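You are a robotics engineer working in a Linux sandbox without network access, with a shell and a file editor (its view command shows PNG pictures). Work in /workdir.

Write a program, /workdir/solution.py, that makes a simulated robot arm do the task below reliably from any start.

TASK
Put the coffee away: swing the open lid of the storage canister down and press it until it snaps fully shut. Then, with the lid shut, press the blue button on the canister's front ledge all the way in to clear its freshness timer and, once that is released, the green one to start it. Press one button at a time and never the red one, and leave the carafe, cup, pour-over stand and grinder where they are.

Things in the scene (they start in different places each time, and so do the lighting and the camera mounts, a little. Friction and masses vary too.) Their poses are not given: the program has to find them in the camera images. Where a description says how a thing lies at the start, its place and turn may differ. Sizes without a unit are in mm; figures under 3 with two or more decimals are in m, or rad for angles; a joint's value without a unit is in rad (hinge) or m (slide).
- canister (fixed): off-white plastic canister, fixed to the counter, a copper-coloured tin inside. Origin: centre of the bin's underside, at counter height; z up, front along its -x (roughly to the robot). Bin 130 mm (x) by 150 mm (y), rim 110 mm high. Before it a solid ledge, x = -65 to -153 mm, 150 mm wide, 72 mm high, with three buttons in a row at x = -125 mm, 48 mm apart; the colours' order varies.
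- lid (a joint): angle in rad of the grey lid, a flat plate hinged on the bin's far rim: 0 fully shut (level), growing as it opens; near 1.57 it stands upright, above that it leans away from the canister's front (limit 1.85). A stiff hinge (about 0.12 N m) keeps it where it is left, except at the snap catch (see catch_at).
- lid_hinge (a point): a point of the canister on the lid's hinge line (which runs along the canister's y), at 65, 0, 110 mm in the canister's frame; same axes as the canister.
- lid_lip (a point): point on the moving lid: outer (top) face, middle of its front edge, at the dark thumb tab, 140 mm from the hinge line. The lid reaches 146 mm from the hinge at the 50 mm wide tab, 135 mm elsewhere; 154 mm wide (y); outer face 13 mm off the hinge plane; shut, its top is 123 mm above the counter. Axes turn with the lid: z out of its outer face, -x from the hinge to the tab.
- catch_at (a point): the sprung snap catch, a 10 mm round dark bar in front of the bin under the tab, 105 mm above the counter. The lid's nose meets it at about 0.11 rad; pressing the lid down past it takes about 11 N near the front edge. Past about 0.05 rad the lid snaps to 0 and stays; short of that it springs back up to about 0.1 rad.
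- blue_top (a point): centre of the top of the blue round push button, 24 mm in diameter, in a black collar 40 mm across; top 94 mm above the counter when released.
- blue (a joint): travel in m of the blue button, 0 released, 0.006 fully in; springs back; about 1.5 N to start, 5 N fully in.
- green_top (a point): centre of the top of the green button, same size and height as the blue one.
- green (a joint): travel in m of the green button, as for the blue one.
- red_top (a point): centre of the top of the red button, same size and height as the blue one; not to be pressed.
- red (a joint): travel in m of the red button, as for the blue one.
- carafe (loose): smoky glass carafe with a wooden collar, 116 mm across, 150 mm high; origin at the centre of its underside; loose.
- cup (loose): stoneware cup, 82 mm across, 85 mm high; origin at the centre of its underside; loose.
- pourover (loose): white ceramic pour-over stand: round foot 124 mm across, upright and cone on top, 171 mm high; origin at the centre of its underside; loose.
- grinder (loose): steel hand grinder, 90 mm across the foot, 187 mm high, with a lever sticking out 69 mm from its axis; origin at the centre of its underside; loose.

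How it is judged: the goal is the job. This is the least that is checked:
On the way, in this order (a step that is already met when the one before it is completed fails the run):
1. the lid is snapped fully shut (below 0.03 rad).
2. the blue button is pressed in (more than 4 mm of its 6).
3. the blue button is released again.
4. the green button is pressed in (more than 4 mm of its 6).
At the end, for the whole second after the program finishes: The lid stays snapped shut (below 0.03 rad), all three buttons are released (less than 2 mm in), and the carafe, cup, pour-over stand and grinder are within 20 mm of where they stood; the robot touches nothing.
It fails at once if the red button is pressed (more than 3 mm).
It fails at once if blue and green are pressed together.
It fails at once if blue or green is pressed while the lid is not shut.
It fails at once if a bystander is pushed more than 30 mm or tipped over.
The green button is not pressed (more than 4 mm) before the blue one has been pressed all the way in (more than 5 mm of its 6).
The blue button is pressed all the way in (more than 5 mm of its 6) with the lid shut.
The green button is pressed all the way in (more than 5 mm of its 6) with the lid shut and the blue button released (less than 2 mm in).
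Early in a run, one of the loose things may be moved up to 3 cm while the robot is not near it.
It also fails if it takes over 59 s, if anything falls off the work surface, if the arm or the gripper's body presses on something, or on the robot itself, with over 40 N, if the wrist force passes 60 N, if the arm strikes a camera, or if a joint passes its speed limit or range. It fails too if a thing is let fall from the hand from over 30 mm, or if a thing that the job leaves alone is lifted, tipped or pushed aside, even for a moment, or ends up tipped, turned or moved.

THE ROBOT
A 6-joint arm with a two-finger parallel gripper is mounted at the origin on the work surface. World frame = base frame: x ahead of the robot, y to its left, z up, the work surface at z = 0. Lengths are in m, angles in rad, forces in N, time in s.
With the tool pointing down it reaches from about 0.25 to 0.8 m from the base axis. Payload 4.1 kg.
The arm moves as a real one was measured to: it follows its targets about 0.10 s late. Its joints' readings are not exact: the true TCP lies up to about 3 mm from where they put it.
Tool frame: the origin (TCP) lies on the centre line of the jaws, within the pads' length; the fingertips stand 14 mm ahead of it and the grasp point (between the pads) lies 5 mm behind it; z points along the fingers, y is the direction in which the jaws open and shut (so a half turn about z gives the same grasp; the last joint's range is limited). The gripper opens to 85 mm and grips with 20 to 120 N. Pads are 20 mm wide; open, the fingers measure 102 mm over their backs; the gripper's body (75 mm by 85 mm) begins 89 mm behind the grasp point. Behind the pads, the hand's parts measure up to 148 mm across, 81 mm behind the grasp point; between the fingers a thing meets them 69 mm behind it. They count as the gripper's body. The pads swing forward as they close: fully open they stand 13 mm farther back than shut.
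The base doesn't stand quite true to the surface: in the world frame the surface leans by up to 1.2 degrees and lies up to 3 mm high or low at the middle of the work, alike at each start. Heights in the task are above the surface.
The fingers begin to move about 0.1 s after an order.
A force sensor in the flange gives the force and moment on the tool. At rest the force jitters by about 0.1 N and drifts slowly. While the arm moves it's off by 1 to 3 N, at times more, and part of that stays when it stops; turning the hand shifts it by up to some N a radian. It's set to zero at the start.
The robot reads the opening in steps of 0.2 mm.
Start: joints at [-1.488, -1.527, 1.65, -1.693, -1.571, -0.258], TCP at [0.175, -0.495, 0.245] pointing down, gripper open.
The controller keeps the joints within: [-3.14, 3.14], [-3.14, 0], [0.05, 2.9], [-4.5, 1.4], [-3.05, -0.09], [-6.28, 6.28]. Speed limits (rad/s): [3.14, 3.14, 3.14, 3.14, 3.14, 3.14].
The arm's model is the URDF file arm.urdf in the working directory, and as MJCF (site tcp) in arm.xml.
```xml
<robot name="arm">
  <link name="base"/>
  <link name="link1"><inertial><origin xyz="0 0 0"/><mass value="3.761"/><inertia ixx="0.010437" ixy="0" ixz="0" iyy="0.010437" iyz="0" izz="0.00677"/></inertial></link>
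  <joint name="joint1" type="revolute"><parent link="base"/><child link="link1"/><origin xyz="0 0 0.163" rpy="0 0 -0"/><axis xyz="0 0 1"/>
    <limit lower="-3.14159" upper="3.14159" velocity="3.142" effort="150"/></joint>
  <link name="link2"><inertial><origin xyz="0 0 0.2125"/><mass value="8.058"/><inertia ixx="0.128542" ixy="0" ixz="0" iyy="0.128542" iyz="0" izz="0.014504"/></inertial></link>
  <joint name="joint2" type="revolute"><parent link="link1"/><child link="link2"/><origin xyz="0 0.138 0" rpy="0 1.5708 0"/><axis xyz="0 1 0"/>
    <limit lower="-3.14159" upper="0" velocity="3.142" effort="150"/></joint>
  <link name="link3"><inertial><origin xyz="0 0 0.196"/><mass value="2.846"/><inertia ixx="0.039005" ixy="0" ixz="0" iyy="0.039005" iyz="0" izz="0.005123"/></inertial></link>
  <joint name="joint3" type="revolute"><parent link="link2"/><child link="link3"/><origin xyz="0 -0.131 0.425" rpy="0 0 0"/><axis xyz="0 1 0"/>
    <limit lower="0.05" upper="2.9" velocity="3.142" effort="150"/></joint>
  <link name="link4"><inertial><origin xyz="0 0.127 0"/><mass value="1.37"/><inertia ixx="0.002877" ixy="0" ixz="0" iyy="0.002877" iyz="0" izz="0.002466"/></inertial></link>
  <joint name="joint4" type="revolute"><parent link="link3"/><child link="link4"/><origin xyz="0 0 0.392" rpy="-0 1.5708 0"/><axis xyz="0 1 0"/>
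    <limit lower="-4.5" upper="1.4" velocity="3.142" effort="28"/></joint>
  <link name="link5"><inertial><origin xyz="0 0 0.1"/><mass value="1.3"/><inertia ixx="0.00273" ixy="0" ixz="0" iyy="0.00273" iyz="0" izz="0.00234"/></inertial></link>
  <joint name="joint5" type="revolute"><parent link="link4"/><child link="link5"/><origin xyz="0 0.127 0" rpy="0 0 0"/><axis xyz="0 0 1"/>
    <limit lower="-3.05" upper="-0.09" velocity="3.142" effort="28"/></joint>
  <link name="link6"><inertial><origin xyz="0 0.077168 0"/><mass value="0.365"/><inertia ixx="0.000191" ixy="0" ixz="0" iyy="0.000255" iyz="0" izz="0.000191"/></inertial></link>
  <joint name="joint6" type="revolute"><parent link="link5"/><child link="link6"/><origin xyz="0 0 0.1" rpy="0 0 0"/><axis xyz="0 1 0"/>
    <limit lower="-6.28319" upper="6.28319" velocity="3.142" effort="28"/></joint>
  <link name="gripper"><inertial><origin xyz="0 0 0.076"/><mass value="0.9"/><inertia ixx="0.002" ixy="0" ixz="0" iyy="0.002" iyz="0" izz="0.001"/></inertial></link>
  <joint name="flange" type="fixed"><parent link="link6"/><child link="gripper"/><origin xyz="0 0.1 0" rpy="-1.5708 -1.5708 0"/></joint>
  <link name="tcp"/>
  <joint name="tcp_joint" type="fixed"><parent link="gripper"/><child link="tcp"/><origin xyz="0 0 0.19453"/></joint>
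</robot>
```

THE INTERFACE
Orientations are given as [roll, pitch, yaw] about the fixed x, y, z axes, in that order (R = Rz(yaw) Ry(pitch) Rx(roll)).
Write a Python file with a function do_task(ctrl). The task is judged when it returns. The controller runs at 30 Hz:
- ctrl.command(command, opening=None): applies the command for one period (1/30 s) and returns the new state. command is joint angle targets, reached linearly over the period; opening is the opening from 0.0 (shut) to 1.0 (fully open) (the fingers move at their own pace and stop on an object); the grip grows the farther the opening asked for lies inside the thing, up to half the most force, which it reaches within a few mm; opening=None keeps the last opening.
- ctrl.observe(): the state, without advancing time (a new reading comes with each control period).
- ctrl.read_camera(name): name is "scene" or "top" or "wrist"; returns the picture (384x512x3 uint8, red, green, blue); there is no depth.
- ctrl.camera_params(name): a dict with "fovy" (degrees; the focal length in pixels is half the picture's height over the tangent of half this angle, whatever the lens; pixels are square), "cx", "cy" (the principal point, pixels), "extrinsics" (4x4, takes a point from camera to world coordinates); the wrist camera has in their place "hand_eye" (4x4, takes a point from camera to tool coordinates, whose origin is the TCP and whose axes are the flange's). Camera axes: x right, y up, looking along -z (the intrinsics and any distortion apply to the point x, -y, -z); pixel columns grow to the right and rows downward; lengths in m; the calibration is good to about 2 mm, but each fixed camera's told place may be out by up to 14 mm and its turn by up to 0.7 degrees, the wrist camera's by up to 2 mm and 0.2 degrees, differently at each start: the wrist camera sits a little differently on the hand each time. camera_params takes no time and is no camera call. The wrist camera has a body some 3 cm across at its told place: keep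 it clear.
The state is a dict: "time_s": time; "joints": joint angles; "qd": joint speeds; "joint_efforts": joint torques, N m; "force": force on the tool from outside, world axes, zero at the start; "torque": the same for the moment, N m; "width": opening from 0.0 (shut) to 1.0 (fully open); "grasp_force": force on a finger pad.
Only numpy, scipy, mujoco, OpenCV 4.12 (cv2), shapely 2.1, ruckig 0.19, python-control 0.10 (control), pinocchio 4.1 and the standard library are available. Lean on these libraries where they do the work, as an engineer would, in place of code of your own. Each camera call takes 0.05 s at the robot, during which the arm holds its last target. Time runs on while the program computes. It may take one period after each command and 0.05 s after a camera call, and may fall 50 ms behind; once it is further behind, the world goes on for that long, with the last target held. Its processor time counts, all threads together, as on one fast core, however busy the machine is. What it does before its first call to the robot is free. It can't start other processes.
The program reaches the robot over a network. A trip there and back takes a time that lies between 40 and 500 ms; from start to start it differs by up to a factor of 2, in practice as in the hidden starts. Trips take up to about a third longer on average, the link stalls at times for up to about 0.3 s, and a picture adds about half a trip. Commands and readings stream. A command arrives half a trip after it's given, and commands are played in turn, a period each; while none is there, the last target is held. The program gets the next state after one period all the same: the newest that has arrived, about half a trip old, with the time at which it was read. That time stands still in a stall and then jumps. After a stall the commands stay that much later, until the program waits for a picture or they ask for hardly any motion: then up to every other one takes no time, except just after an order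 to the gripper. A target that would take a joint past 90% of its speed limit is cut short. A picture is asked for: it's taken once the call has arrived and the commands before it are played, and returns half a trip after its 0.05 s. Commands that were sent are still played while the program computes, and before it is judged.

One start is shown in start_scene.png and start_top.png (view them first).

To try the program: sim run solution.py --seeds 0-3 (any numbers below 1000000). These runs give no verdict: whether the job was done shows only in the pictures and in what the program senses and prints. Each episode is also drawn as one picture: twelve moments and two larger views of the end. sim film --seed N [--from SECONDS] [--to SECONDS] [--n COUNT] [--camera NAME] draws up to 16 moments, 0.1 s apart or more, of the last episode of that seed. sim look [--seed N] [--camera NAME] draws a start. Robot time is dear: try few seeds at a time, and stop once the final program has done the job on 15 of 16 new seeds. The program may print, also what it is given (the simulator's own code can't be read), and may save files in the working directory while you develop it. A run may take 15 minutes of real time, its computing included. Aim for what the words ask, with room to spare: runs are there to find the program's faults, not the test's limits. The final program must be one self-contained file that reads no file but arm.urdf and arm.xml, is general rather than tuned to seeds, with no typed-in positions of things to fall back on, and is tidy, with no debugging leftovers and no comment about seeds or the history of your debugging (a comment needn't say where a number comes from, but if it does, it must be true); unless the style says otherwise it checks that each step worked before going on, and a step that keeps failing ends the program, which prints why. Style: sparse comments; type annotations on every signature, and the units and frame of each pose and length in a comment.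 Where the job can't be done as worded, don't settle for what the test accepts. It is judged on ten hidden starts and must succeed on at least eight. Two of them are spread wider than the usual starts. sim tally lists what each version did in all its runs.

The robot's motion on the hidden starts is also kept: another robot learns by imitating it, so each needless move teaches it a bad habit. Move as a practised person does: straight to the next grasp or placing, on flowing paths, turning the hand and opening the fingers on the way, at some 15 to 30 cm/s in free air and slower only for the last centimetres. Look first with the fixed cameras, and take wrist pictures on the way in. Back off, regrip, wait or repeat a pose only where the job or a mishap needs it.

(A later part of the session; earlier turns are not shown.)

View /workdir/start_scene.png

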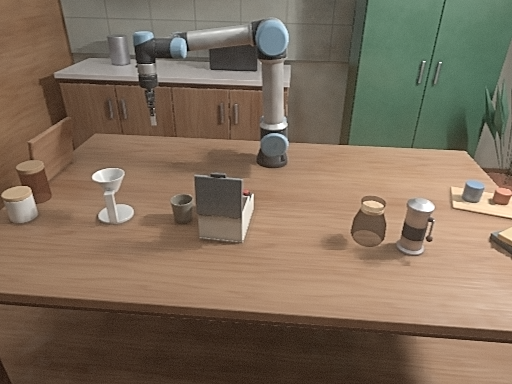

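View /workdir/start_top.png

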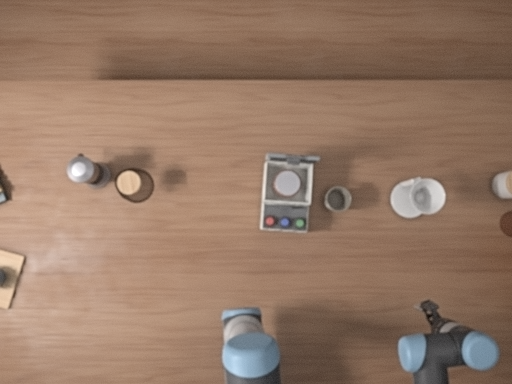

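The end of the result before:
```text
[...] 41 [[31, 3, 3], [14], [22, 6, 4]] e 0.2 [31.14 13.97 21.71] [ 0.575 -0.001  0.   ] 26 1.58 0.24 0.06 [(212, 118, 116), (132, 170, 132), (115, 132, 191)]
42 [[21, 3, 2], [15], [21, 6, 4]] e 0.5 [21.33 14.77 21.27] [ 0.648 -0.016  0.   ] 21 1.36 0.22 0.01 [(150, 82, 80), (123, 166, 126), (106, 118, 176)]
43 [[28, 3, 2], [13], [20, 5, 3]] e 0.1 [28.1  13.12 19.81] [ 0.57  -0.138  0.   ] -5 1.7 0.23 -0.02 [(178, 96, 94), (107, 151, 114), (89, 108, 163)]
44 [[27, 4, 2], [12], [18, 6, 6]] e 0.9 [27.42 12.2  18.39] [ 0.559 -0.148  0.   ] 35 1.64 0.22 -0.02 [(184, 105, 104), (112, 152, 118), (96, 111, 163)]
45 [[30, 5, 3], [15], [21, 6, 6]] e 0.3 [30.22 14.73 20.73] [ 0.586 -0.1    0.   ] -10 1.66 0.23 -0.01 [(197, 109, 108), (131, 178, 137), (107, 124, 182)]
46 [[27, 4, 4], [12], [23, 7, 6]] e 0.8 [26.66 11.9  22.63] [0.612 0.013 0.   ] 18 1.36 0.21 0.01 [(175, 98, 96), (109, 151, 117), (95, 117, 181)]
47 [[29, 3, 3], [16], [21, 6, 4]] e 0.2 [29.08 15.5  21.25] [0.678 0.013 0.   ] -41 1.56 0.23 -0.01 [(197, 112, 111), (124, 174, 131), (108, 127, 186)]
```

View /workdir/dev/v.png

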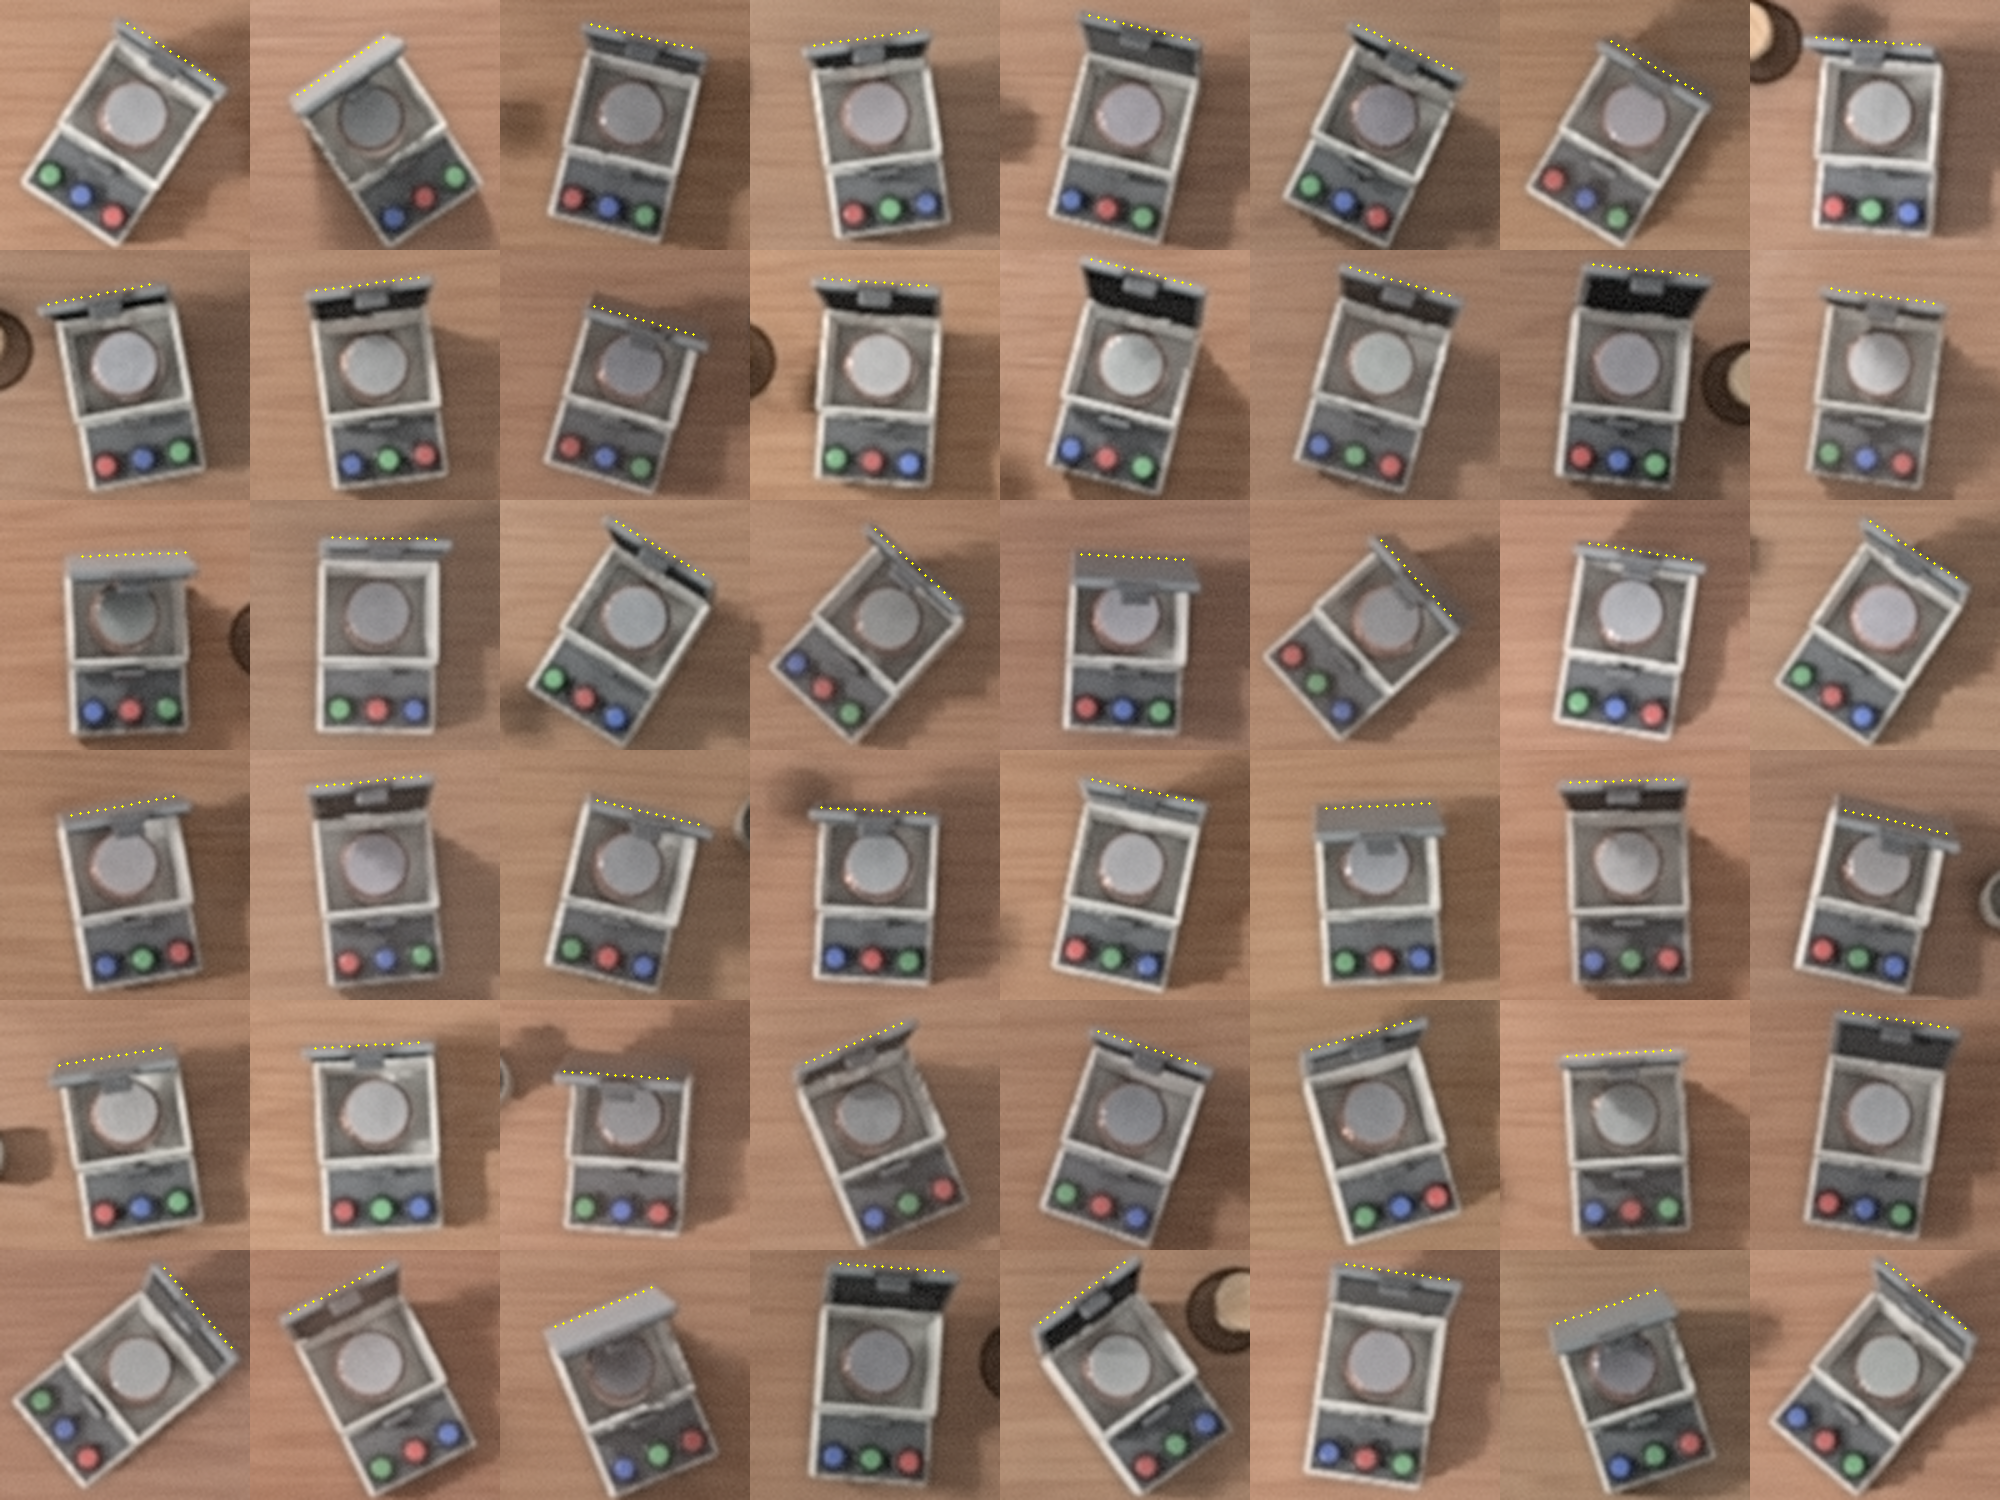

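```bash
cd /workdir; cat > solution.py <<'E'
"""Shut the canister's lid with the closed fingers, then press blue, then green.

Lengths are in m, angles in rad, forces in N, times in s. The world frame is the robot's base
frame. The canister frame has its origin under the bin, z up and the buttons towards -x.
"""
from collections.abc import Sequence
from dataclasses import dataclass
from itertools import product
from typing import Any

import cv2
import mujoco
import numpy as np
from scipy.optimize import least_squares
from scipy.spatial.transform import Rotation

PERIOD = 1 / 30  # s
UP = np.array([0.0, 0.0, 1.0])

# Canister, m in the canister frame
COLOURS = ("red", "green", "blue")
BUTTON_ROW = np.array([-0.125, 0.0, 0.094])  # top of the middle button
BUTTON_PITCH = 0.048
BUTTON_RADIUS = 0.012
BUTTON_TRAVEL = 0.006
HINGE = np.array([0.065, 0.0, 0.110])
LID_FACE = 0.013  # m from the hinge plane to the outer face
LID_EDGE, LID_TAB = 0.135, 0.146  # m from the hinge line
LID_LIMIT = 1.85  # rad

# Hand, m in the tool frame
TIP_AHEAD = 0.014  # TCP to the shut fingertips, along z
PAD_HALF_WIDTH = 0.010  # along x

PUSH_RADIUS = 0.122  # m from the hinge line to where the fingertips touch the lid
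FREE_SPEED, SWING_SPEED, NEAR_SPEED, PRESS_SPEED = 0.28, 0.17, 0.15, 0.008  # m/s

Waypoint = tuple[np.ndarray, float]  # fingertip place (m, world) and the speed to it (m/s)


class StepFailed(Exception):
    """A step did not work; the message says why."""


@dataclass
class View:
    """A picture with its pinhole camera."""

    image: np.ndarray  # RGB
    pose: np.ndarray  # 4x4, camera to world, m
    focal: float  # pixels
    centre: np.ndarray  # pixels, column and row

    def project(self, points: np.ndarray) -> np.ndarray:
        """Pixels of points (m, world)."""
        local = (points - self.pose[:3, 3]) @ self.pose[:3, :3] * [1, -1, -1]
        return self.centre + self.focal * local[..., :2] / local[..., 2:]

    def at_height(self, pixel: np.ndarray, z: float) -> np.ndarray:
        """The point (m, world) that a pixel shows, if it lies at height z (m, world)."""
        ray = self.pose[:3, :3] @ np.append((pixel - self.centre) / self.focal * [1, -1], -1)
        return self.pose[:3, 3] + ray * (z - self.pose[2, 3]) / ray[2]


@dataclass
class Canister:
    origin: np.ndarray  # m, world
    yaw: float  # rad, about world z
    slots: np.ndarray  # red, green, blue: -1, 0 or 1 along the canister's y

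    def to_world(self, points: np.ndarray) -> np.ndarray:
        """Points (m) from the canister frame to the world frame."""
        return self.origin + points @ Rotation.from_euler("z", self.yaw).as_matrix().T

    def buttons(self) -> np.ndarray:
        """Tops of the released red, green and blue buttons (m, world)."""
        return self.to_world(BUTTON_ROW + np.outer(self.slots, [0, BUTTON_PITCH, 0]))


def lid_point(angle: float, radius: float, y: float = 0.0) -> np.ndarray:
    """Point of the lid's outer face (m, canister frame), radius (m) from the hinge line."""
    sin, cos = np.sin(angle), np.cos(angle)
    return HINGE + [LID_FACE * sin - radius * cos, y, LID_FACE * cos + radius * sin]


def colour_spots(view: View, channel: int) -> list[np.ndarray]:
    """Centres (pixels) of the strongest button-sized spots of one colour."""
    rgb = view.image.astype(np.float32)
    own, second, third = (rgb[..., channel - i] for i in range(3))
    excess = own - np.maximum(second, third)
    if COLOURS[channel] == "red":
        excess -= np.abs(second - third)  # wood and copper are orange, not red
    excess = np.maximum(excess, 0)
    radius = view.focal * BUTTON_RADIUS / (view.pose[2, 3] - BUTTON_ROW[2])  # pixels
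    response = (cv2.GaussianBlur(excess, (0, 0), 0.55 * radius)
                - cv2.GaussianBlur(excess, (0, 0), 1.1 * radius))
    rows, cols = np.nonzero((response == cv2.dilate(response, np.ones((7, 7)))) & (response > 3))
    half = round(1.5 * radius)
    spots = []
    for i in np.argsort(-response[rows, cols])[:3]:
        spot = np.array([cols[i], rows[i]], float)
        for _ in range(2):
            patch = cv2.getRectSubPix(excess, (2 * half + 1, 2 * half + 1), tuple(spot))
            level = max(np.percentile(patch, 85), 1.0)
            moments = cv2.moments(np.clip(patch / level - 0.35, 0, 0.3).astype(np.float32))
            spot += np.array([moments["m10"], moments["m01"]]) / max(moments["m00"], 1e-6) - half
        spots.append(spot)
    return spots


def find_canister(view: View) -> Canister | None:
    """The canister's pose from its row of three buttons, or None if no such row is seen."""
    best, best_misfit = None, 0.005  # m
    for pixels in product(*(colour_spots(view, channel) for channel in range(3))):
        tops = np.array([view.at_height(pixel, BUTTON_ROW[2]) for pixel in pixels])
        middle = tops.mean(axis=0)
        along = np.linalg.svd(tops - middle)[2][0]
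        along *= np.sign(np.cross(middle, along)[2])  # the front faces the robot
        slots = np.argsort(np.argsort(tops @ along)) - 1
        misfit = np.abs(tops - middle - np.outer(slots, along) * BUTTON_PITCH).max()
        if misfit < best_misfit:
            yaw = float(np.arctan2(-along[0], along[1]))
            origin = middle - Rotation.from_euler("z", yaw).apply(BUTTON_ROW)
            best, best_misfit = Canister(origin, yaw, slots), misfit
    return best


def lid_angle_bound(view: View, canister: Canister) -> float:
    """The widest opening (rad) at which the lid's edge stays within the grey outline seen."""
    angles = np.arange(1.2, 2.2, 0.02)
    edges = np.array([[lid_point(angle, LID_EDGE, y) for y in np.linspace(-0.06, 0.06, 13)]
                      for angle in angles])
    pixels = view.project(canister.to_world(edges)).astype(np.float32)
    rgb = cv2.remap(view.image, pixels, None, cv2.INTER_LINEAR).astype(float)
    warmth = np.median((rgb[..., 0] - rgb[..., 2]) / (rgb[..., 0] + rgb[..., 2] + 1), axis=1)
    grey = angles[warmth < 0.75 * np.median(warmth[angles > LID_LIMIT + 0.1])]
    return min(grey.max(), LID_LIMIT) if grey.size else LID_LIMIT


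def hand_rotation(tip: np.ndarray, yaw: float) -> Rotation:
    """Tool to world for fingertips at tip (m, world): down, leaning out near full reach."""
    reach = np.hypot(tip[0], tip[1])
    lean = min(11 * max(reach - 0.66, 0) ** 2, 0.5)  # rad
    return (Rotation.from_rotvec(lean * np.cross(tip, UP) / reach)
            * Rotation.from_euler("xyz", [np.pi, 0, yaw]))


class Arm:
    """Moves the shut fingertips through the world frame."""

    def __init__(self, ctrl: Any) -> None:
        self.model = mujoco.MjModel.from_xml_path("arm.xml")
        self.data = mujoco.MjData(self.model)
        self.ctrl = ctrl
        self.state = ctrl.observe()
        self.joints = np.array(self.state["joints"])  # last target, rad
        pose = self.tool_pose(self.joints)
        self.tip = self.felt_tip()  # last target, m, world
        self.yaw = float(np.arctan2(pose[1, 0], pose[0, 0]))  # last target, rad, world

    def tool_pose(self, joints: np.ndarray) -> np.ndarray:
        """4x4, tool to world, m."""
        self.data.qpos[:] = joints
        mujoco.mj_kinematics(self.model, self.data)
        site = self.data.site("tcp")
        pose = np.eye(4)
        pose[:3, :3], pose[:3, 3] = site.xmat.reshape(3, 3), site.xpos
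        return pose

    def felt_tip(self) -> np.ndarray:
        """The fingertips (m, world) by the latest joint reading."""
        return self.tool_pose(self.state["joints"])[:3] @ [0, 0, TIP_AHEAD, 1]

    def solve(self, tip: np.ndarray, yaw: float) -> np.ndarray:
        """Joint angles near the last target for fingertips at tip (m, world) and yaw (rad)."""
        rotation = hand_rotation(tip, yaw)
        tcp = tip - rotation.apply([0, 0, TIP_AHEAD])
        joints, jacobian = self.joints.copy(), np.zeros((6, 6))
        for _ in range(20):
            pose = self.tool_pose(joints)
            turn = rotation * Rotation.from_matrix(pose[:3, :3]).inv()
            error = np.concatenate([tcp - pose[:3, 3], turn.as_rotvec()])
            if np.abs(error).max() < 1e-5:
                return joints
            mujoco.mj_comPos(self.model, self.data)
            mujoco.mj_jacSite(self.model, self.data, jacobian[:3], jacobian[3:],
                              self.data.site("tcp").id)
            joints += np.linalg.solve(jacobian, error)
            joints = np.clip(joints, *self.model.jnt_range.T)
        raise StepFailed(f"{np.round(tip, 3)} is out of reach")

    def step(self, tip: np.ndarray, yaw: float) -> None:
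        """One control period towards tip (m, world) and yaw (rad, world)."""
        self.joints, self.tip, self.yaw = self.solve(tip, yaw), tip, yaw
        self.state = self.ctrl.command(self.joints, 0.0)

    def plan(self, waypoints: Sequence[Waypoint], yaw: float, blend: float) -> np.ndarray:
        """A row of x, y, z (m, world) and yaw (rad) per period; corners take blend (s)."""
        points = np.array([self.tip, *(point for point, _ in waypoints)])
        lengths = np.linalg.norm(np.diff(points, axis=0), axis=1)
        times = np.append(0, np.cumsum(lengths / [speed for _, speed in waypoints]))
        window = np.hanning(round(blend / PERIOD) + 2)[1:-1]
        ticks = np.arange(2 - len(window), times[-1] / PERIOD + len(window)) * PERIOD
        columns = [np.interp(ticks, times, axis) for axis in points.T]
        columns.append(np.interp(ticks, times[[0, -1]], [self.yaw, yaw]))
        return np.array([np.convolve(c, window / window.sum(), "valid") for c in columns]).T

    def move(self, waypoints: Sequence[Waypoint], yaw: float, blend: float) -> None:
        for row in self.plan(waypoints, yaw, blend):
            self.step(row[:3], row[3])

    def press(self, waypoints: Sequence[Waypoint], top: np.ndarray, depth: float, yaw: float, force: float, blend: float) -> None:
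        rest = None
        for row in self.plan([*waypoints, (top - depth * UP, PRESS_SPEED)], yaw, blend):
            self.step(row[:3], row[3])
            if rest is None and row[2] < top[2] + 0.006:
                rest = self.state["force"][2]
            if rest is not None and self.state["force"][2] - rest > force:
                break
        for _ in range(12):
            self.step(self.tip, self.yaw)

    def look(self, camera: str) -> View:
        image = self.ctrl.read_camera(camera)
        self.state = self.ctrl.observe()
        params = self.ctrl.camera_params(camera)
        if camera == "wrist":
            pose = self.tool_pose(self.state["joints"]) @ params["hand_eye"]
        else:
            pose = np.array(params["extrinsics"])
        focal = image.shape[0] / 2 / np.tan(np.radians(params["fovy"]) / 2)
        return View(image, pose, focal, np.array([params["cx"], params["cy"]]))


def do_task(ctrl: Any) -> None:
    arm = Arm(ctrl)
    view = arm.look("top")
    rough = find_canister(view)
    angle = lid_angle_bound(view, rough)
    arm.move([(rough.to_world(np.array([-0.10, -0.09, 0.29])), FREE_SPEED)], rough.yaw, 0.6)
    can = find_canister(arm.look("wrist"))
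    print(rough, can, angle)
    for _ in range(10):
        arm.step(arm.tip, arm.yaw)
    print(find_canister(arm.look("wrist")))
    pad = np.array([PAD_HALF_WIDTH, 0, 0])
    behind = lid_point(angle, LID_TAB)[0] + PAD_HALF_WIDTH + 0.025
    path = [(np.array([behind - 0.015, 0, 0.285]), FREE_SPEED), (np.array([behind + 0.005, 0, 0.23]), SWING_SPEED)]
    path += [(lid_point(a, PUSH_RADIUS) + pad, SWING_SPEED) for a in np.linspace(min(angle, 1.5), 0.17, 15)]
    arm.press([(can.to_world(p), v) for p, v in path], can.to_world(lid_point(0, PUSH_RADIUS) + pad) + 0.015 * UP, 0.025, can.yaw, 20, 0.4)
    for c in (2, 1):
        b = can.buttons()[c]
        lift = arm.tip + 0.02 * UP
        arm.press([(lift, NEAR_SPEED), (np.array([b[0], b[1], lift[2]]), NEAR_SPEED), (b + 0.008 * UP, 0.08)], b, 0.014, can.yaw, 10, 0.3)
    arm.move([(arm.tip + 0.06 * UP, NEAR_SPEED)], can.yaw, 0.4)
E
cat > dev/mk.sh <<'E'
#!/bin/bash
# builds dev/logged.py = solution.py + a recorder around ctrl
cd /workdir; mkdir -p dev/log; cat solution.py - > dev/logged.py <<'P'

_do = do_task
def do_task(ctrl):
    import pickle, time, os
    L={'cmd':[],'st':[],'img':[]}
    class W:
        def observe(s): return ctrl.observe()
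        def camera_params(s,n): return ctrl.camera_params(n)
        def read_camera(s,n):
            t=ctrl.observe()['time_s']; im=ctrl.read_camera(n); L['img'].append((n,im,ctrl.camera_params(n),ctrl.observe(),t,len(L['cmd']))); return im
        def command(s,q,o=None):
            st=ctrl.command(q,o); L['cmd'].append(np.array(q)); L['st'].append(st); return st
    try: _do(W())
    finally:
        n='dev/log/%08x.pkl'%int.from_bytes(os.urandom(4),'big'); pickle.dump(L,open(n,'wb')); print('LOG',n)
P
E
chmod +x dev/mk.sh; dev/mk.sh; sim run dev/logged.py --seeds 0
```

```text
seed 0: stopped at 15.32 s: the force at the wrist passed 60 N (15.32 s)
  peaks (forces smoothed over 0.04 s; joint_speed as a share of its limit): {'wrist_N': 60.55, 'joint_speed': 0.29}
  printed:
    Canister(origin=array([ 6.05750556e-01, -9.42333148e-02,  8.32667268e-17]), yaw=-0.5975236343153628, slots=array([-1,  1,  0])) Canister(origin=array([ 5.97988576e-01, -9.22530890e-02,  2.77555756e-17]), yaw=-0.5745595623497373, slots=array([-1,  1,  0])) 1.5000000000000002
    Canister(origin=array([ 5.97233084e-01, -9.36066376e-02, -2.77555756e-17]), yaw=-0.5774459524421013, slots=array([-1,  1,  0]))
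    LOG dev/log/18f3a9e2.pkl
seed 0 drawn, picture: /workdir/pics/film_2_0.png
1 run
```

```bash
cd /workdir; cat > dev/ana.py <<'E'
import sys,pickle,numpy as np,cv2
sys.path.insert(0,'.')
import solution as S
class C:
    def observe(s): return {'joints':np.array([-1.488, -1.527, 1.65, -1.693, -1.571, -0.258]),'force':np.zeros(3),'time_s':0}
A=S.Arm(C())
def tip(q): return A.tool_pose(q)[:3]@[0,0,.014,1]
def load(n):
    L=pickle.load(open(n,'rb'))
    L['c']=np.array([tip(q) for q in L['cmd']]);L['m']=np.array([tip(s['joints']) for s in L['st']]);L['f']=np.array([s['force'] for s in L['st']]);L['t']=np.array([s['time_s'] for s in L['st']])
    return L
if __name__=='__main__':
    L=load(sys.argv[1]); np.set_printoptions(precision=1,suppress=True,linewidth=150)
    a,b,st=map(int,sys.argv[2:5])
    for i in range(a,min(b,len(L['t'])),st): print(i,f"{L['t'][i]:.2f}",L['c'][i]*1e3,L['m'][i]*1e3,L['f'][i])
    for im in L['img']: print(im[0],im[4],im[3]['time_s'],im[5],tip(im[3]['joints'])*1e3)
    cv2.imwrite('dev/v.png',np.hstack([cv2.resize(i[1][:,:,::-1],None,fx=1.8,fy=1.8) for i in L['img'] if i[0]=='wrist']))
E
python dev/ana.py dev/log/18f3a9e2.pkl 0 160 4;python dev/ana.py dev/log/18f3a9e2.pkl 160 500 2
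```

View /workdir/pics/film_2_0.png

View /workdir/dev/v.png

```text
0 0.18 [ 175.5 -494.8  231.1] [ 175.5 -494.8  231.1] [0.1 0.2 0. ]
4 0.33 [ 177.  -492.8  231.4] [ 175.5 -494.8  231.2] [-0.1  0.2  0.1]
8 0.46 [ 184.9 -482.6  233. ] [ 175.6 -494.6  231.1] [-0.1 -0.5 -0.1]
12 0.59 [ 201.8 -460.9  236.4] [ 177.8 -491.7  231.5] [-1.3 -0.3 -0.9]
16 0.72 [ 223.8 -432.6  240.7] [ 185.9 -481.4  233.1] [-1.5 -1.1 -0.4]
20 0.84 [ 246.5 -403.3  245.2] [ 201.4 -461.5  236.2] [-1.2 -1.1 -0.4]
24 0.97 [ 269.2 -374.   249.7] [ 223.  -434.   240.5] [-2.1 -0.3 -0.4]
28 1.11 [ 292.  -344.8  254.2] [ 245.6 -404.8  245.1] [-1.6  0.4 -0.4]
32 1.25 [ 314.7 -315.5  258.7] [ 269.8 -373.7  249.9] [-2.7  0.  -0.1]
36 1.39 [ 337.4 -286.2  263.2] [ 294.  -342.6  254.6] [-3.3  0.6 -0.5]
40 1.52 [ 360.2 -257.   267.7] [ 316.7 -313.4  259.1] [-4.1  0.3  0.3]
44 1.66 [ 382.9 -227.7  272.3] [ 339.4 -284.2  263.6] [-3.7 -0.   0.4]
48 1.77 [ 405.6 -198.4  276.8] [ 357.9 -260.4  267.3] [-4.5  0.7 -0.7]
52 1.91 [ 428.3 -169.2  281.3] [ 382.  -229.3  272.1] [-4.6 -0.7 -0.1]
56 2.05 [ 449.8 -141.6  285.5] [ 406.2 -198.2  276.9] [-4.5 -0.6 -0.1]
60 2.18 [ 465.1 -121.9  288.5] [ 428.8 -169.   281.4] [-6.6 -0.2 -0.2]
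64 2.33 [ 471.5 -113.6  289.8] [ 450.9 -140.5  285.7] [-5.8  0.2  0.1]
68 2.47 [ 472.4 -112.4  290. ] [ 465.8 -121.1  288.7] [-5.9  0.2  0.1]
72 2.82 [ 472.4 -112.4  290. ] [ 472.4 -112.4  290. ] [-6.5 -1.3 -0.3]
76 2.96 [ 472.4 -112.4  290. ] [ 472.4 -112.4  290. ] [-6.7 -0.8 -0.3]
80 3.27 [ 472.5 -112.4  290. ] [ 472.4 -112.4  290. ] [-6.9 -0.8 -0.6]
84 3.42 [ 479.1 -113.3  289.8] [ 472.5 -112.4  290. ] [-6.6 -1.  -0.4]
88 3.55 [ 505.3 -116.9  289.2] [ 474.1 -112.6  289.9] [-7.6 -1.  -0.3]
92 3.69 [ 541.8 -122.   288.3] [ 488.7 -114.6  290. ] [-8.4 -1.  -0.1]
96 3.81 [ 578.7 -127.1  287.3] [ 515.3 -118.4  289.4] [-7.2 -1.  -0.8]
100 3.95 [ 615.7 -132.2  286.4] [ 553.7 -123.8  288.4] [-5.9 -0.5 -0.6]
104 4.08 [ 650.7 -137.2  284.2] [ 586.5 -128.3  287.5] [-6.7 -1.2  0.6]
108 4.22 [ 672.6 -141.9  273.2] [ 625.4 -133.7  286.4] [-6.1 -1.4  0.9]
112 4.34 [ 681.1 -146.1  253.4] [ 655.6 -138.3  282.3] [-6.2 -1.2  0.2]
116 4.49 [ 682.7 -147.1  236.6] [ 675.4 -143.3  266.3] [-6.3 -0.3 -0.1]
120 4.62 [ 670.9 -139.4  231.9] [ 681.9 -146.7  248.2] [-6.5 -1.6 -0.5]
124 4.75 [ 652.2 -127.4  231.4] [ 679.5 -145.2  234.7] [-5.8 -2.3 -0.3]
128 4.86 [ 633.6 -115.3  227.5] [ 668.8 -138.2  231.9] [-5.9 -1.7 -0.6]
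132 5.02 [ 616.  -103.9  219.5] [ 647.5 -124.2  230.6] [-4.9 -1.6 -0.3]
136 5.16 [599.9 -93.5 207.8] [ 628.1 -111.6  225.2] [-6.5 -1.5 -0.6]
140 5.29 [585.8 -84.4 192.7] [ 610.9 -100.4  216. ] [-5.3 -0.9  0.7]
144 5.40 [574.3 -76.9 174.9] [598.2 -92.2 205.8] [-6.4  0.   0.1]
148 5.53 [566.  -71.6 156. ] [584.5 -83.3 190.4] [-6.2 -0.6  1.2]
152 5.67 [562.3 -69.1 144.5] [573.4 -76.2 172.2] [-5.9 -0.3  1.7]
156 5.82 [561.7 -68.8 141.9] [565.  -70.8 152.6] [-6.3 -0.7  0.1]
top 0.0 0.15 0 [ 175.5 -494.8  231.2]
wrist 2.4917 2.7167 70 [ 472.3 -112.5  289.9]
wrist 3.0333 3.25 80 [ 472.4 -112.4  290. ]
160 5.95 [561.6 -68.7 140.9] [562.1 -69.  143.9] [-6.  -0.9  0. ]
162 6.03 [561.5 -68.6 140.3] [561.8 -68.8 142.4] [-6.4 -0.3  0.6]
164 6.07 [561.5 -68.6 139.8] [561.7 -68.7 141.9] [-6.5 -0.3  0.8]
166 6.15 [561.4 -68.6 139.3] [561.6 -68.7 141.2] [-6.5 -0.5  0.4]
168 6.21 [561.3 -68.5 138.7] [561.6 -68.6 140.7] [-6.9 -0.7  0.5]
170 6.28 [561.3 -68.5 138.2] [561.5 -68.6 140.1] [-7.3 -0.5  0.3]
172 6.36 [561.2 -68.5 137.7] [561.4 -68.5 139.5] [-6.7 -0.6  0.5]
174 6.42 [561.2 -68.4 137.2] [561.4 -68.5 139. ] [-7.  -0.5  0.4]
176 6.47 [561.1 -68.4 136.6] [561.3 -68.5 138.6] [-7.2 -0.6  0.9]
178 6.56 [561.1 -68.3 136.1] [561.2 -68.5 137.9] [-7.1 -1.   0.4]
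180 6.61 [561.  -68.3 135.6] [561.2 -68.4 137.5] [-6.9 -0.4  0.4]
182 6.69 [560.9 -68.3 135. ] [561.1 -68.4 136.8] [-6.8 -0.4  0.8]
184 6.72 [560.9 -68.2 134.5] [561.1 -68.4 136.6] [-6.6 -0.6  0.8]
186 6.81 [560.8 -68.2 134. ] [561.  -68.3 135.9] [-6.9 -0.9  0.4]
188 6.88 [560.8 -68.2 133.4] [561.  -68.3 135.3] [-7.2 -0.4  0.6]
190 6.96 [560.7 -68.1 132.9] [560.9 -68.2 134.7] [-7.2 -0.5  0.6]
192 7.02 [560.7 -68.1 132.4] [560.8 -68.2 134.2] [-7.2 -0.5  0.5]
194 7.06 [560.6 -68.  131.9] [560.8 -68.2 133.9] [-7.  -0.6  0.5]
196 7.15 [560.5 -68.  131.3] [560.7 -68.1 133.2] [-7.2 -0.5  0.6]
198 7.20 [560.5 -68.  130.8] [560.7 -68.1 132.8] [-7.4  0.   2.8]
200 7.28 [560.4 -67.9 130.3] [560.8 -68.1 132.5] [-8.8  0.5  8.2]
202 7.36 [560.4 -67.9 129.7] [560.8 -68.1 132.2] [-10.6   0.6  12.3]
204 7.40 [560.3 -67.9 129.2] [560.8 -68.  132. ] [-11.3   0.8  14.8]
206 7.48 [560.2 -67.8 128.7] [560.8 -68.  131.7] [-13.3   1.7  20.7]
208 7.54 [560.2 -67.8 128.4] [560.8 -68.  131.5] [-15.    2.8  25.4]
210 7.62 [560.2 -67.8 128.4] [560.9 -68.  131.3] [-17.4   2.9  31.2]
212 7.68 [560.2 -67.8 128.4] [560.9 -68.  131.2] [-19.5   3.3  36.2]
214 7.76 [560.2 -67.8 128.4] [560.8 -67.9 130.9] [-16.7   3.2  27.9]
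216 7.81 [560.2 -67.8 128.4] [560.7 -67.9 130.5] [-16.4   2.8  27.4]
218 7.89 [560.2 -67.8 128.4] [560.6 -67.8 130. ] [-13.7   2.2  20.2]
220 7.95 [560.2 -67.8 128.5] [560.6 -67.8 129.8] [-14.    2.4  20.5]
222 8.01 [560.2 -67.8 130.1] [560.6 -67.8 129.8] [-14.3   2.3  20.9]
224 8.08 [560.1 -67.7 135. ] [560.6 -67.8 129.8] [-13.8   2.2  20.1]
226 8.16 [558.8 -66.9 141.9] [560.4 -67.8 130.2] [-10.2   0.6   9.7]
228 8.21 [554.7 -64.2 146.8] [560.2 -67.7 131.2] [-7.2 -0.7 -0.5]
230 8.28 [547.5 -59.6 148.3] [559.8 -67.6 135.4] [-6.4 -1.  -1.1]
232 8.35 [539.2 -54.2 148.4] [558.3 -66.6 141.1] [-6.5 -2.   0.5]
234 8.42 [530.8 -48.8 148.4] [554.3 -64.  145.5] [-6.1 -1.5  0.7]
236 8.48 [522.4 -43.3 148.4] [547.8 -59.8 147.7] [-6.3 -1.5  0.8]
238 8.56 [514.  -37.9 148.4] [540.  -54.7 148.3] [-6.1 -1.4  0.2]
240 8.62 [505.7 -32.5 148.4] [532.4 -49.8 148.4] [-6.4 -2.1 -0.6]
242 8.68 [498.6 -27.9 147.6] [526.3 -45.8 148.4] [-6.3 -1.5 -0.6]
244 8.73 [494.4 -25.2 144.9] [519.  -41.1 148.5] [-5.7 -0.9  0.4]
246 8.80 [493.1 -24.4 140.4] [510.8 -35.7 148.5] [-6.3 -0.8 -0.2]
248 8.88 [493.1 -24.3 135.1] [501.6 -29.8 147.7] [-7.5 -0.6 -0.1]
250 8.94 [493.1 -24.3 129.8] [497.1 -26.8 146. ] [-7.8 -0.9  0.4]
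252 9.02 [493.1 -24.3 124.4] [494.3 -25.  141.8] [-7.3 -0.7  0.7]
254 9.08 [493.1 -24.3 119.1] [493.4 -24.5 137. ] [-7.6 -1.1  0.6]
256 9.15 [493.1 -24.3 113.8] [493.2 -24.3 131.7] [-6.5 -0.8  0.4]
258 9.22 [493.1 -24.3 108.6] [493.1 -24.3 126.3] [-7.2 -1.5  0. ]
260 9.28 [493.1 -24.3 104.4] [493.1 -24.3 121.6] [-6.8 -0.6  0.8]
262 9.35 [493.1 -24.3 102. ] [493.1 -24.3 115.6] [-6.3 -1.  -0.1]
264 9.41 [493.1 -24.3 101.1] [493.  -24.3 111.1] [-7.3 -0.9  0.6]
266 9.45 [493.1 -24.3 100.5] [493.  -24.3 108.1] [-6.8 -0.9  0. ]
268 9.55 [493.1 -24.3 100. ] [493.  -24.3 103.2] [-6.8 -0.9 -0.2]
270 9.62 [493.1 -24.3  99.4] [493.  -24.3 101.6] [-6.7 -1.   0.1]
272 9.68 [493.1 -24.3  98.9] [493.  -24.3 101. ] [-7.1 -1.5  0.4]
274 9.74 [493.1 -24.3  98.4] [493.  -24.3 100.5] [-7.4 -1.   0.3]
276 9.80 [493.1 -24.3  97.8] [493.1 -24.3 100. ] [-6.8 -0.8  0.1]
278 9.88 [493.1 -24.3  97.3] [493.1 -24.3  99.4] [-6.8 -1.3  0.1]
280 9.94 [493.1 -24.3  96.8] [493.1 -24.3  98.9] [-6.7 -0.9  0.3]
282 10.01 [493.1 -24.3  96.2] [493.1 -24.3  98.4] [-7.  -1.1  0.3]
284 10.09 [493.1 -24.3  95.7] [493.1 -24.3  97.7] [-7.  -0.9  0.6]
286 10.15 [493.1 -24.3  95.2] [493.1 -24.3  97.2] [-6.7 -0.7  0.2]
288 10.22 [493.1 -24.3  94.6] [493.1 -24.3  96.7] [-7.  -1.   0.2]
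290 10.28 [493.1 -24.3  94.1] [493.1 -24.3  96.2] [-6.5 -0.8  0.2]
292 10.35 [493.1 -24.3  93.6] [493.1 -24.3  95.6] [-6.8 -1.2  0.1]
294 10.43 [493.1 -24.3  93. ] [493.1 -24.3  95. ] [-6.5 -1.   0.4]
296 10.49 [493.1 -24.3  92.5] [493.1 -24.3  94.5] [-7.  -1.1  0. ]
298 10.53 [493.1 -24.3  92. ] [493.1 -24.3  94.2] [-6.7 -0.7  0.2]
300 10.61 [493.1 -24.3  91.4] [493.  -24.3  93.6] [-6.9 -1.1  0.1]
302 10.68 [493.1 -24.3  90.9] [493.1 -24.3  92.9] [-6.5 -0.8  0.5]
304 10.75 [493.1 -24.3  90.4] [493.1 -24.3  92.4] [-7.3 -0.8  0.4]
306 10.81 [493.1 -24.3  89.8] [493.1 -24.3  91.9] [-7.  -1.   0.5]
308 10.88 [493.1 -24.3  89.3] [493.1 -24.3  91.5] [-7.4 -0.5  2. ]
310 10.95 [493.1 -24.3  88.8] [493.1 -24.3  90.9] [-7.4 -0.5  2. ]
312 11.01 [493.1 -24.3  88.2] [493.1 -24.3  90.5] [-7.5 -0.4  2.2]
314 11.07 [493.1 -24.3  87.7] [493.1 -24.3  90. ] [-7.6 -0.1  2.4]
316 11.16 [493.1 -24.3  87.2] [493.1 -24.3  89.3] [-8.4 -0.2  2.8]
318 11.22 [493.1 -24.3  86.6] [493.1 -24.3  88.8] [-8.5  0.1  2.4]
320 11.28 [493.1 -24.3  86.1] [493.1 -24.3  88.4] [-8.7 -0.1  3.3]
322 11.32 [493.1 -24.3  85.6] [493.1 -24.3  88. ] [-8.7 -0.   3.5]
324 11.42 [493.1 -24.3  85. ] [493.1 -24.3  87.3] [-8.5 -0.4  3.9]
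326 11.48 [493.1 -24.3  84.5] [493.1 -24.3  86.8] [-8.6  0.4  4. ]
328 11.56 [493.1 -24.3  84. ] [493.1 -24.2  86.2] [-8.7  0.2  5. ]
330 11.59 [493.1 -24.3  83.4] [493.2 -24.2  85.9] [-8.7  0.6  5.3]
332 11.68 [493.1 -24.3  82.9] [493.2 -24.2  85.4] [-13.3   2.3  16.8]
334 11.75 [493.1 -24.3  82.9] [493.3 -24.2  85.3] [-17.    2.9  24.5]
336 11.82 [493.1 -24.3  82.9] [493.4 -24.2  85.1] [-20.6   4.1  32. ]
338 11.88 [493.1 -24.3  82.9] [493.4 -24.2  84.9] [-24.2   5.   39.1]
340 11.96 [493.1 -24.3  82.9] [493.5 -24.2  84.8] [-25.8   5.7  42.8]
342 12.02 [493.1 -24.3  82.9] [493.5 -24.2  84.8] [-26.    5.8  42.6]
344 12.09 [493.1 -24.3  82.9] [493.5 -24.2  84.8] [-25.8   5.8  43. ]
346 12.15 [493.1 -24.3  83.4] [493.5 -24.2  84.8] [-26.1   5.7  42.7]
348 12.21 [493.1 -24.3  86.5] [493.5 -24.2  84.8] [-26.5   5.7  43. ]
350 12.28 [493.4 -23.9  92.9] [493.5 -24.2  84.8] [-25.8   5.3  41.9]
352 12.35 [495.  -21.3  99.3] [493.3 -24.2  85.2] [-19.3   3.5  26.5]
354 12.41 [498.8 -15.5 102.4] [493.1 -24.2  86.4] [-8.4 -0.2  2.8]
356 12.49 [503.9  -7.5 102.9] [493.4 -23.7  92.1] [-7.7 -1.8  0.2]
358 12.55 [509.3   0.8 102.9] [494.9 -21.7  97. ] [-7.5 -1.4  0.8]
360 12.62 [514.3   8.4 102.7] [498.1 -17.  100.9] [-7.6 -1.6  1. ]
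362 12.67 [517.6  13.6 102.2] [501.4 -11.9 102.2] [-8.  -1.9  0.1]
364 12.75 [518.9  15.7 101.5] [507.7  -2.1 102.9] [-7.8 -1.3  0.7]
366 12.82 [519.1  16.  100.9] [513.    6.3 102.7] [-6.6 -0.6 -0. ]
368 12.89 [519.1  16.  100.4] [516.5  11.8 102.3] [-6.8 -0.6 -0.1]
370 12.95 [519.1  16.   99.9] [518.1  14.4 101.8] [-6.9 -0.9  0.1]
372 13.01 [519.1  16.   99.3] [518.8  15.5 101.2] [-6.4 -1.2  0.2]
374 13.07 [519.1  16.   98.8] [519.   15.9 100.7] [-6.5 -0.9  0.1]
376 13.15 [519.1  16.   98.3] [519.1  16.  100. ] [-6.6 -1.2  0.1]
378 13.22 [519.1  16.   97.7] [519.1  16.   99.5] [-7.  -1.1  0.3]
380 13.29 [519.1  16.   97.2] [519.1  16.   98.9] [-7.2 -1.1  0.1]
382 13.34 [519.1  16.   96.7] [519.1  16.   98.5] [-7.2 -0.9  0.3]
384 13.40 [519.1  16.   96.1] [519.2  16.   98.1] [-7.3 -1.   0.2]
386 13.48 [519.1  16.   95.6] [519.1  16.   97.3] [-7.5 -0.6  0.1]
388 13.54 [519.1  16.   95.1] [519.2  16.   96.9] [-7.4 -0.9  0.3]
390 13.61 [519.1  16.   94.5] [519.2  16.   96.4] [-6.9 -0.8  0.3]
392 13.66 [519.1  16.   94. ] [519.1  16.   96. ] [-6.7 -1.3  0.2]
394 13.75 [519.1  16.   93.5] [519.1  16.   95.2] [-7.1 -0.9  0.3]
396 13.82 [519.1  16.   92.9] [519.1  16.   94.7] [-6.6 -1.1  0.2]
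398 13.87 [519.1  16.   92.4] [519.1  16.   94.3] [-7.1 -0.9  0.5]
400 13.94 [519.1  16.   91.9] [519.2  16.   93.7] [-7.4 -0.8  0.3]
402 14.03 [519.1  16.   91.3] [519.2  16.   93. ] [-7.1 -0.8  0.2]
404 14.08 [519.1  16.   90.8] [519.1  16.   92.6] [-7.3 -0.6  1.9]
406 14.15 [519.1  16.   90.3] [519.2  16.   92.1] [-7.7 -0.1  1.9]
408 14.22 [519.1  16.   89.7] [519.2  16.   91.6] [-7.7 -0.1  2.2]
410 14.29 [519.1  16.   89.2] [519.2  16.   91.1] [-7.7 -0.1  2.4]
412 14.35 [519.1  16.   88.7] [519.2  16.   90.6] [-7.8 -0.5  2.8]
414 14.42 [519.1  16.   88.1] [519.2  16.   90.1] [-7.8 -0.   3.3]
416 14.48 [519.1  16.   87.6] [519.2  16.   89.6] [-8.1 -0.3  3.4]
418 14.56 [519.1  16.   87.1] [519.2  16.   89. ] [-8.2 -0.6  3.9]
420 14.62 [519.1  16.   86.5] [519.2  16.1  88.5] [-8.3 -0.3  4. ]
422 14.69 [519.1  16.   86. ] [519.2  16.   88. ] [-8.5  0.   4.1]
424 14.75 [519.1  16.   85.5] [519.2  16.   87.5] [-8.8 -0.2  4.4]
426 14.82 [519.1  16.   84.9] [519.2  16.   86.9] [-8.7  0.3  4.9]
428 14.88 [519.1  16.   84.4] [519.2  16.   86.5] [-9.7  0.4  7.8]
430 14.96 [519.1  16.   83.9] [519.3  16.1  86.2] [-14.4   1.8  17.8]
432 15.02 [519.1  16.   83.3] [519.4  16.1  86.1] [-17.8   2.   24.2]
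434 15.07 [519.1  16.   82.8] [519.5  16.1  86. ] [-20.6   2.7  30.8]
436 15.15 [519.1  16.   82.3] [519.5  16.1  85.7] [-25.2   3.5  38.9]
438 15.22 [519.1  16.   81.7] [519.6  16.1  85.6] [-28.2   4.1  46.4]
top 0.0 0.15 0 [ 175.5 -494.8  231.2]
wrist 2.4917 2.7167 70 [ 472.3 -112.5  289.9]
wrist 3.0333 3.25 80 [ 472.4 -112.4  290. ]
```

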